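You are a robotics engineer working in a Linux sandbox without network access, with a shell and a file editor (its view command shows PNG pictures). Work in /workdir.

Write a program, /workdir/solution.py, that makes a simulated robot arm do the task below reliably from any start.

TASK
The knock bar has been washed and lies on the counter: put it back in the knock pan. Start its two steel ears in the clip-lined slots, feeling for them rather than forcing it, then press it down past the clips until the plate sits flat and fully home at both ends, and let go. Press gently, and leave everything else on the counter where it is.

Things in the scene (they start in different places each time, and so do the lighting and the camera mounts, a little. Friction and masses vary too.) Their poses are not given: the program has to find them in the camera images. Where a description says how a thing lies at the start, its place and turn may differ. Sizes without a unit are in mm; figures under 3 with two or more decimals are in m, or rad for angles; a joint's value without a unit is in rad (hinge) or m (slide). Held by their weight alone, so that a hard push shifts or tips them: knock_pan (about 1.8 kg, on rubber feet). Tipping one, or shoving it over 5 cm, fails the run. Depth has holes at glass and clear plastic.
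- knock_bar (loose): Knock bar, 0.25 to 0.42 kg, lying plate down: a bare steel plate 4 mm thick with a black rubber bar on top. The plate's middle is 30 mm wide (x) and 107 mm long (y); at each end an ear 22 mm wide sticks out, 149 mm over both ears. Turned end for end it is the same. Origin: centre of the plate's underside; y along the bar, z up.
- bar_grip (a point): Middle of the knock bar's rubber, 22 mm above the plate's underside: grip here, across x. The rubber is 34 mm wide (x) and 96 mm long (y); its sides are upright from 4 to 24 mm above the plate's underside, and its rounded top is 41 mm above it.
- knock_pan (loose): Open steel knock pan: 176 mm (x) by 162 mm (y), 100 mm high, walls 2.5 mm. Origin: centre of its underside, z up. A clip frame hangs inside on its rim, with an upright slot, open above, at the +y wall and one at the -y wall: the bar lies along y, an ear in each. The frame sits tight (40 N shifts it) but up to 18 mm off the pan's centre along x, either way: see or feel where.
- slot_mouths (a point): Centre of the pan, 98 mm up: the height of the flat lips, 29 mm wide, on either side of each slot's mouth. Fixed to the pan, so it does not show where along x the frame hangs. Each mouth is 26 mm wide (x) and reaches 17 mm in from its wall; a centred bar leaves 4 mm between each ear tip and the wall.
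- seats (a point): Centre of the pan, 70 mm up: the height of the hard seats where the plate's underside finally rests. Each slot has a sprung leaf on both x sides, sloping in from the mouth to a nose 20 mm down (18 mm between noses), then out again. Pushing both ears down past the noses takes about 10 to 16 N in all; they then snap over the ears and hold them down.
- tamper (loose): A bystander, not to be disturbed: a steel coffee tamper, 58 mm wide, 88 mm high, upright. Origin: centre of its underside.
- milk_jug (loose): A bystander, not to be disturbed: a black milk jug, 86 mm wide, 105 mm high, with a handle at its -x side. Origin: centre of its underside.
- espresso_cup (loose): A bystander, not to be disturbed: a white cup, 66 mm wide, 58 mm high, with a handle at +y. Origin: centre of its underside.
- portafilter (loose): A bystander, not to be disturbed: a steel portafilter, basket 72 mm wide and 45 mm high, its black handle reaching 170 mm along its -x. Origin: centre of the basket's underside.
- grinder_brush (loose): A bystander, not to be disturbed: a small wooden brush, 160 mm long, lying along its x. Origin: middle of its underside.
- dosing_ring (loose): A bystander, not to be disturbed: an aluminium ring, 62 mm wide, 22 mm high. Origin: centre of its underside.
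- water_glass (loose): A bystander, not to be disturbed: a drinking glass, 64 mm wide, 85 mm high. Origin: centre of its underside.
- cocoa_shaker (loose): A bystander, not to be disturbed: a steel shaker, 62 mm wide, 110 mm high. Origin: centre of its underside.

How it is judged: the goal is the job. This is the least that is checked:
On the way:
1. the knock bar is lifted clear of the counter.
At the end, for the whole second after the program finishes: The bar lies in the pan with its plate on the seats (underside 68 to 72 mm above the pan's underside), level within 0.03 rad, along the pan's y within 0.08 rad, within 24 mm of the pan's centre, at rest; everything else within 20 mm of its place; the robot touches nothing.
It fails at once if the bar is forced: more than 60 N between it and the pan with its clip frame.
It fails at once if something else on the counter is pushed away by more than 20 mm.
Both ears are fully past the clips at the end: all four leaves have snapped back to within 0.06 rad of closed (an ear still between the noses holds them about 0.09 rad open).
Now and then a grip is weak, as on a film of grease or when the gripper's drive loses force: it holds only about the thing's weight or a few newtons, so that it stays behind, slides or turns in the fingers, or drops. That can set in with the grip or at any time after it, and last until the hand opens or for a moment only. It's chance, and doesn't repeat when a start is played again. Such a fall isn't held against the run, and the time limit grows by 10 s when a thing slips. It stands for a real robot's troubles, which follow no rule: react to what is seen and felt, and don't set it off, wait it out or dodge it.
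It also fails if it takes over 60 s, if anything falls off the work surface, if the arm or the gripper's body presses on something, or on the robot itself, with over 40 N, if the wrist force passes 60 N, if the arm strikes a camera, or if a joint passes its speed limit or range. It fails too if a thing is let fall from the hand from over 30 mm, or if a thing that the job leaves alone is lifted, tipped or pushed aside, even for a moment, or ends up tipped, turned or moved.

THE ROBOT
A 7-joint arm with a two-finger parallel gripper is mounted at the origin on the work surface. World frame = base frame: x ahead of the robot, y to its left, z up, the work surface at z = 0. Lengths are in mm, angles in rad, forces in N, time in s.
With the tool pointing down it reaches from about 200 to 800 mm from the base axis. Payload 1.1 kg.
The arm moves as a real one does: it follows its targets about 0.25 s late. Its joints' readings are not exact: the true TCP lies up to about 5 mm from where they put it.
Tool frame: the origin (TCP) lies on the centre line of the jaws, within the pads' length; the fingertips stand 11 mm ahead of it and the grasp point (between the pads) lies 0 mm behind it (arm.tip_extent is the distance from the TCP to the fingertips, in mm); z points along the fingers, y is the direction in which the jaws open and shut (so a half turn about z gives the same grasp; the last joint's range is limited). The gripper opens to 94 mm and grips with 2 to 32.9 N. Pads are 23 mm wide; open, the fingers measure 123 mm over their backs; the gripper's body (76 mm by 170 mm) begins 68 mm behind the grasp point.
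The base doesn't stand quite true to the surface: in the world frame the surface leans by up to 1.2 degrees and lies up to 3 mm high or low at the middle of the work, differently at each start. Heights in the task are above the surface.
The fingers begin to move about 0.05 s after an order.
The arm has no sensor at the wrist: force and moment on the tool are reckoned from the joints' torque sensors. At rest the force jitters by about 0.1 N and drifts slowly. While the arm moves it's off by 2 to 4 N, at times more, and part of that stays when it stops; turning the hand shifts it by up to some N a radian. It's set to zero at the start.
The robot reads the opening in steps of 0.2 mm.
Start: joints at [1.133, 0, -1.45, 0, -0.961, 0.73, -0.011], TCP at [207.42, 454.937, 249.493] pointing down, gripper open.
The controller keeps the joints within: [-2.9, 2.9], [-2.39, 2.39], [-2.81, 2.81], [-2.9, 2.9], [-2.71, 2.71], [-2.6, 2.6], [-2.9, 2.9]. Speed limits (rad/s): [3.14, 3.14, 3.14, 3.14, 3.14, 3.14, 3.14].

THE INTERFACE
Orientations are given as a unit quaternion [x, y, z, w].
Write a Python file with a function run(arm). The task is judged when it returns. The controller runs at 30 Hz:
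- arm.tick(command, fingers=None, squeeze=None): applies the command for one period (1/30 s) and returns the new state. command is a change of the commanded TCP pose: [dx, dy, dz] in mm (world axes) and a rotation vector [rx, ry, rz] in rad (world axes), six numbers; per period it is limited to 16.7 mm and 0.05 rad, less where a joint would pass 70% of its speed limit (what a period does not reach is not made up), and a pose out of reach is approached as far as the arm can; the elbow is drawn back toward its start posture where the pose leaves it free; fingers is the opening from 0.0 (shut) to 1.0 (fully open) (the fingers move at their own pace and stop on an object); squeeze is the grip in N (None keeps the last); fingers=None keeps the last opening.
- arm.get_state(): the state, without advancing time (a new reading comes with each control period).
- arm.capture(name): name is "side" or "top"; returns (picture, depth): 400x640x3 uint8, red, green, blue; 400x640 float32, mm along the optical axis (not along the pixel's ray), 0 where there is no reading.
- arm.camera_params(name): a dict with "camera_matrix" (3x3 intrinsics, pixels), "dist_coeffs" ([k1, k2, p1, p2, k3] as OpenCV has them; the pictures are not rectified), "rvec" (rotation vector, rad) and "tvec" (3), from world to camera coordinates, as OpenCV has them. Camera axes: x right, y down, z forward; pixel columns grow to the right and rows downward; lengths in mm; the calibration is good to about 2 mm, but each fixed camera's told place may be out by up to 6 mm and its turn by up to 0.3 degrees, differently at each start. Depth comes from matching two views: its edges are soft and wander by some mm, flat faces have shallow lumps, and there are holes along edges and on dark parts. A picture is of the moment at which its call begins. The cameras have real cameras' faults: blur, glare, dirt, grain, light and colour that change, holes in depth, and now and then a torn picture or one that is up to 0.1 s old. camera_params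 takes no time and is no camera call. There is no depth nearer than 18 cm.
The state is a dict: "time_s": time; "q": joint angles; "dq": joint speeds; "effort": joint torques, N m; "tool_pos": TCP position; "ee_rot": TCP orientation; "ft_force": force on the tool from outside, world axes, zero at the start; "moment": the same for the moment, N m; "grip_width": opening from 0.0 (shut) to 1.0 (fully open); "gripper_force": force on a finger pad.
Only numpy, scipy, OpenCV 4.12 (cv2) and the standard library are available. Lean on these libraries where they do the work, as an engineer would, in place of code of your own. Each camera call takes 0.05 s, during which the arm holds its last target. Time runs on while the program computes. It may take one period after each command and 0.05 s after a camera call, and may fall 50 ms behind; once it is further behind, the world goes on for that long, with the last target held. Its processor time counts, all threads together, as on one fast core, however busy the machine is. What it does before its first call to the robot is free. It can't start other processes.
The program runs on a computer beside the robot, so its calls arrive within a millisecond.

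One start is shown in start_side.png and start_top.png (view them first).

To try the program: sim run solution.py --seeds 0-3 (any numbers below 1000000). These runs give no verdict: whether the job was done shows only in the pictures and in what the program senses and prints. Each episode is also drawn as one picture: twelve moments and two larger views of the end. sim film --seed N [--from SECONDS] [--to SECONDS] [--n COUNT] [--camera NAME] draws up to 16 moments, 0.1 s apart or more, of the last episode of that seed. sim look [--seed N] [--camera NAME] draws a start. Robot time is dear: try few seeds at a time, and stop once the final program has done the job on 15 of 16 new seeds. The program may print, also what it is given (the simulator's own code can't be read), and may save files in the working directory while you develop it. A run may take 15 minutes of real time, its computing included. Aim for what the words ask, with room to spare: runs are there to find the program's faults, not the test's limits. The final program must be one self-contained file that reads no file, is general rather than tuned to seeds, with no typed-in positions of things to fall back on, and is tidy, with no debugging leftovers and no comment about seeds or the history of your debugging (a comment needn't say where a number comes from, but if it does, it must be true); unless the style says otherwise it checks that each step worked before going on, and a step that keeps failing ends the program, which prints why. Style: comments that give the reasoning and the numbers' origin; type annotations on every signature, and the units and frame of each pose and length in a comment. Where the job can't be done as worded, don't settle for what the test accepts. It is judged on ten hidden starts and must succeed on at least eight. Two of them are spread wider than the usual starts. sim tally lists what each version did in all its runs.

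View /workdir/start_side.png

View /workdir/start_top.png

```bash
cd /workdir; ls -la; sim --help; sim run --help; sim look --help; sim film --help; nproc; python3 -c "import cv2,scipy,matplotlib"
```

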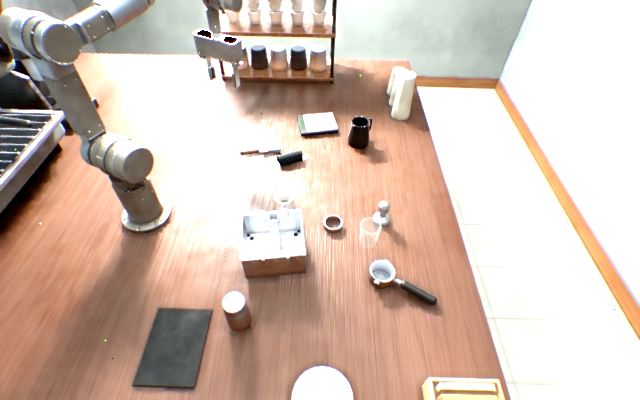

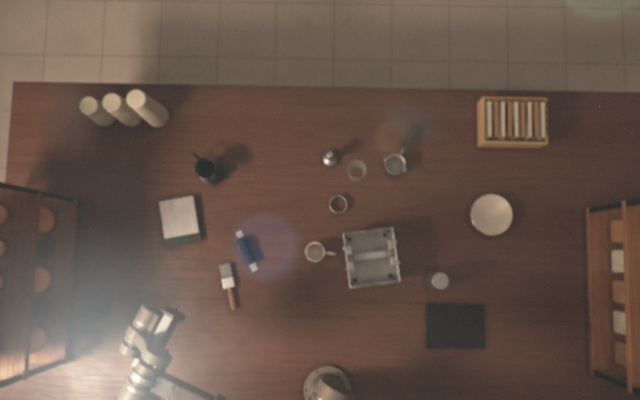

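```text
total 560
drwxr-xr-x  3 agent agent   4096 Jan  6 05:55 .
drwxr-xr-x 23 root  root    4096 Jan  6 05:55 ..
drwxr-xr-x  2 agent agent   4096 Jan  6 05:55 pics
-rw-r--r--  1 agent agent 268076 Jan  1  1970 start_side.png
-rw-r--r--  1 agent agent 288029 Jan  1  1970 start_top.png
usage: sim [-h] {run,look,film,tally} ...

positional arguments:
  {run,look,film,tally}

options:
  -h, --help            show this help message and exit
usage: sim run [-h] [--seeds SEEDS] [--film] program

positional arguments:
  program

options:
  -h, --help     show this help message and exit
  --seeds SEEDS
  --film
usage: sim look [-h] [--seed SEED] [--camera CAMERA]

options:
  -h, --help       show this help message and exit
  --seed SEED
  --camera CAMERA
usage: sim film [-h] [--seed SEED] [--from START] [--to STOP] [--n N]
                [--camera CAMERA]

options:
  -h, --help       show this help message and exit
  --seed SEED
  --from START
  --to STOP
  --n N
  --camera CAMERA
4
Traceback (most recent call last):
  File "<string>", line 1, in <module>
    import cv2,scipy,matplotlib
ModuleNotFoundError: No module named 'matplotlib'
```

```bash
cd /workdir; mkdir -p data; cat > grab.py <<'E'
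import numpy as np, pickle, time, os
def run(arm):
    d={'state':arm.get_state(),'tip':arm.tip_extent}
    for c in ('top','side'):
        d[c+'_p']=arm.camera_params(c)
        d[c]=[arm.capture(c) for _ in range(6)]
    n=len(os.listdir('data'))
    pickle.dump(d,open('data/g%d_%d.pkl'%(n,int(d['top_p']['tvec'][0]*1000)),'wb'))
    print(n,d['state'],d['top_p'],d['side_p'],[x for x in dir(arm) if x[0]!='_'])
E
time sim run grab.py --seeds 0-3; ls data pics; sim look --seed 5; sim tally
```

```text
seed 0: ran (1.9 s)
  peaks (forces smoothed over 0.04 s; joint_speed as a share of its limit): {'wrist_N': 0.03, 'joint_speed': 0.0}
  printed:
    2 {'time_s': 0.0, 'q': array([ 1.13249561e+00,  9.83373504e-04, -1.45152029e+00,  9.70144139e-05,
           -9.61321974e-01,  7.29578280e-01, -1.04865213e-02]), 'dq': array([-1.46789622e-03, -7.11388439e-04, -1.07968010e-03, -1.03203793e-04,
            2.15986543e-04,  2.50913149e-03, -8.93832500e-06]), 'effort': array([-1.07037925e-01, -2.06854045e+01,  1.58052391e+01, -4.57358079e-01,
            1.31976036e+00,  1.28362632e-02,  4.52042068e-02]), 'tool_pos': array([207.2121323 , 454.57588385, 248.6735204 ]), 'ee_rot': array([-5.40891409e-01,  8.41091946e-01, -4.41047938e-04, -7.92440324e-04]), 'ft_force': array([0., 0., 0.]), 'moment': array([-0.00443973, -0.00287178, -0.00667805]), 'gripper_force': 0.0, 'grip_width': 0.9995743775271334} {'camera_matrix': array([[504.22222222,   0.        , 333.5       ],
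           [  0.        , 504.22222222, 211.38888889],
           [  0.        ,   0.        ,   1.        ]]), 'dist_coeffs': array([-0.0024,  0.    ,  0.    ,  0.    ,  0.    ]), 'rvec': array([ 2.1649093 , -2.18182817,  0.0814461 ]), 'tvec': array([ -11.26133392,  587.1225661 , 1680.41191117])} {'camera_matrix': array([[361.84166667,   0.        , 319.43333333],
           [  0.        , 361.36666667, 198.23333333],
           [  0.        ,   0.        ,   1.        ]]), 'dist_coeffs': array([-0.05131,  0.06301, -0.00028,  0.00131, -0.0217 ]), 'rvec': array([ 2.40898691,  0.02493735, -0.00300503]), 'tvec': array([-582.44106825,   36.73000436, 1216.12376505])} ['PlanningError', 'camera_params', 'capture', 'get_state', 'tick', 'tip_extent']
seed 1: ran (1.9 s)
  peaks (forces smoothed over 0.04 s; joint_speed as a share of its limit): {'wrist_N': 0.01, 'joint_speed': 0.0}
  printed:
    3 {'time_s': 0.0, 'q': array([ 1.13251322e+00,  9.79231349e-04, -1.45151827e+00,  9.42258111e-05,
           -9.61320197e-01,  7.29613192e-01, -1.05038740e-02]), 'dq': array([-1.02270459e-03, -6.18861714e-05,  1.53844846e-03,  1.47957989e-03,
            1.11007950e-04,  1.42897072e-04,  7.41525162e-04]), 'effort': array([-3.01933423e-01, -2.01510662e+01,  2.06028664e+01, -4.28208936e-01,
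            1.41514572e+00,  3.85338408e-03,  4.45312600e-02]), 'tool_pos': array([207.20142065, 454.57122525, 248.67677562]), 'ee_rot': array([-5.40905967e-01,  8.41082569e-01, -4.49395936e-04, -8.03123394e-04]), 'ft_force': array([0., 0., 0.]), 'moment': array([ 0.00658997, -0.01507754,  0.00446084]), 'gripper_force': 0.0, 'grip_width': 0.9995743775271334} {'camera_matrix': array([[504.22222222,   0.        , 333.5       ],
           [  0.        , 504.22222222, 211.38888889],
           [  0.        ,   0.        ,   1.        ]]), 'dist_coeffs': array([-0.0024,  0.    ,  0.    ,  0.    ,  0.    ]), 'rvec': array([ 2.16012782, -2.20435912,  0.08008183]), 'tvec': array([  13.03016474,  582.76563549, 1705.60145569])} {'camera_matrix': array([[361.84166667,   0.        , 319.43333333],
           [  0.        , 361.36666667, 198.23333333],
           [  0.        ,   0.        ,   1.        ]]), 'dist_coeffs': array([-0.05131,  0.06301, -0.00028,  0.00131, -0.0217 ]), 'rvec': array([ 2.43227342, -0.0254041 , -0.04022373]), 'tvec': array([-578.90461832,   68.56712483, 1223.55574827])} ['PlanningError', 'camera_params', 'capture', 'get_state', 'tick', 'tip_extent']
seed 2: ran (1.9 s)
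  peaks (forces smoothed over 0.04 s; joint_speed as a share of its limit): {'wrist_N': 0.02, 'joint_speed': 0.0}
  printed:
    1 {'time_s': 0.0, 'q': array([ 1.13251385e+00,  9.94487250e-04, -1.45151646e+00,  9.45475029e-05,
           -9.61329017e-01,  7.29605430e-01, -1.04975889e-02]), 'dq': array([ 0.00074346,  0.00042365,  0.00097769, -0.00078022,  0.00106286,
            0.00054011,  0.0002114 ]), 'effort': array([-5.99027685e-02, -2.07923170e+01,  2.05235199e+01, -4.50594429e-01,
            1.32144075e+00,  1.90412582e-02, -7.84542899e-03]), 'tool_pos': array([207.20077909, 454.57087999, 248.66933279]), 'ee_rot': array([-5.40903598e-01,  8.41084085e-01, -4.53123749e-04, -8.09350323e-04]), 'ft_force': array([0., 0., 0.]), 'moment': array([ 0.00165966,  0.00865856, -0.00471578]), 'gripper_force': 0.0, 'grip_width': 0.9995743775271334} {'camera_matrix': array([[504.22222222,   0.        , 333.5       ],
           [  0.        , 504.22222222, 211.38888889],
           [  0.        ,   0.        ,   1.        ]]), 'dist_coeffs': array([-0.0024,  0.    ,  0.    ,  0.    ,  0.    ]), 'rvec': array([ 2.1914967 , -2.15934654,  0.10589098]), 'tvec': array([ -23.93243593,  590.43664957, 1699.0058099 ])} {'camera_matrix': array([[361.84166667,   0.        , 319.43333333],
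           [  0.        , 361.36666667, 198.23333333],
           [  0.        ,   0.        ,   1.        ]]), 'dist_coeffs': array([-0.05131,  0.06301, -0.00028,  0.00131, -0.0217 ]), 'rvec': array([2.44341374, 0.00992184, 0.01544107]), 'tvec': array([-595.71328164,   30.223384  , 1220.63681962])} ['PlanningError', 'camera_params', 'capture', 'get_state', 'tick', 'tip_extent']
seed 3: ran (1.9 s)
  peaks (forces smoothed over 0.04 s; joint_speed as a share of its limit): {'wrist_N': 0.02, 'joint_speed': 0.0}
  printed:
    0 {'time_s': 0.0, 'q': array([ 1.13249235e+00,  9.92759067e-04, -1.45150303e+00,  8.15844534e-05,
           -9.61307496e-01,  7.29594089e-01, -1.04950925e-02]), 'dq': array([ 0.00021187,  0.00068032,  0.00017306, -0.00081081, -0.00039722,
           -0.00057984,  0.00046339]), 'effort': array([  0.27908672, -20.76061792,  20.42430926,  -0.43657351,
             1.32084294,   0.05051704,   0.05449291]), 'tool_pos': array([207.2217965 , 454.57863623, 248.67871659]), 'ee_rot': array([-5.40892871e-01,  8.41091010e-01, -4.45789073e-04, -7.85597755e-04]), 'ft_force': array([0., 0., 0.]), 'moment': array([-0.00438591, -0.00609721, -0.00932369]), 'gripper_force': 0.0, 'grip_width': 0.9995743775271334} {'camera_matrix': array([[504.22222222,   0.        , 333.5       ],
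           [  0.        , 504.22222222, 211.38888889],
           [  0.        ,   0.        ,   1.        ]]), 'dist_coeffs': array([-0.0024,  0.    ,  0.    ,  0.    ,  0.    ]), 'rvec': array([ 2.19641365, -2.14625198,  0.08346468]), 'tvec': array([  -4.95269569,  565.01619095, 1700.5839889 ])} {'camera_matrix': array([[361.84166667,   0.        , 319.43333333],
           [  0.        , 361.36666667, 198.23333333],
           [  0.        ,   0.        ,   1.        ]]), 'dist_coeffs': array([-0.05131,  0.06301, -0.00028,  0.00131, -0.0217 ]), 'rvec': array([2.42852158, 0.02405796, 0.02774974]), 'tvec': array([-570.52202086,   30.73903993, 1184.70832289])} ['PlanningError', 'camera_params', 'capture', 'get_state', 'tick', 'tip_extent']
4 run
data:
g0_-4952.pkl
g1_-23932.pkl
g2_-11261.pkl
g3_13030.pkl

pics:
picture: /workdir/pics/look_1.png
version 1, grab.py: 4 runs, on seeds 0-3; peak wrist force 0 N, highest fall 0 mm, largest shift of a thing to be left alone 0 mm
The program as it stands hasn't run.

real	0m29.375s
user	0m0.076s
sys	0m0.019s
```

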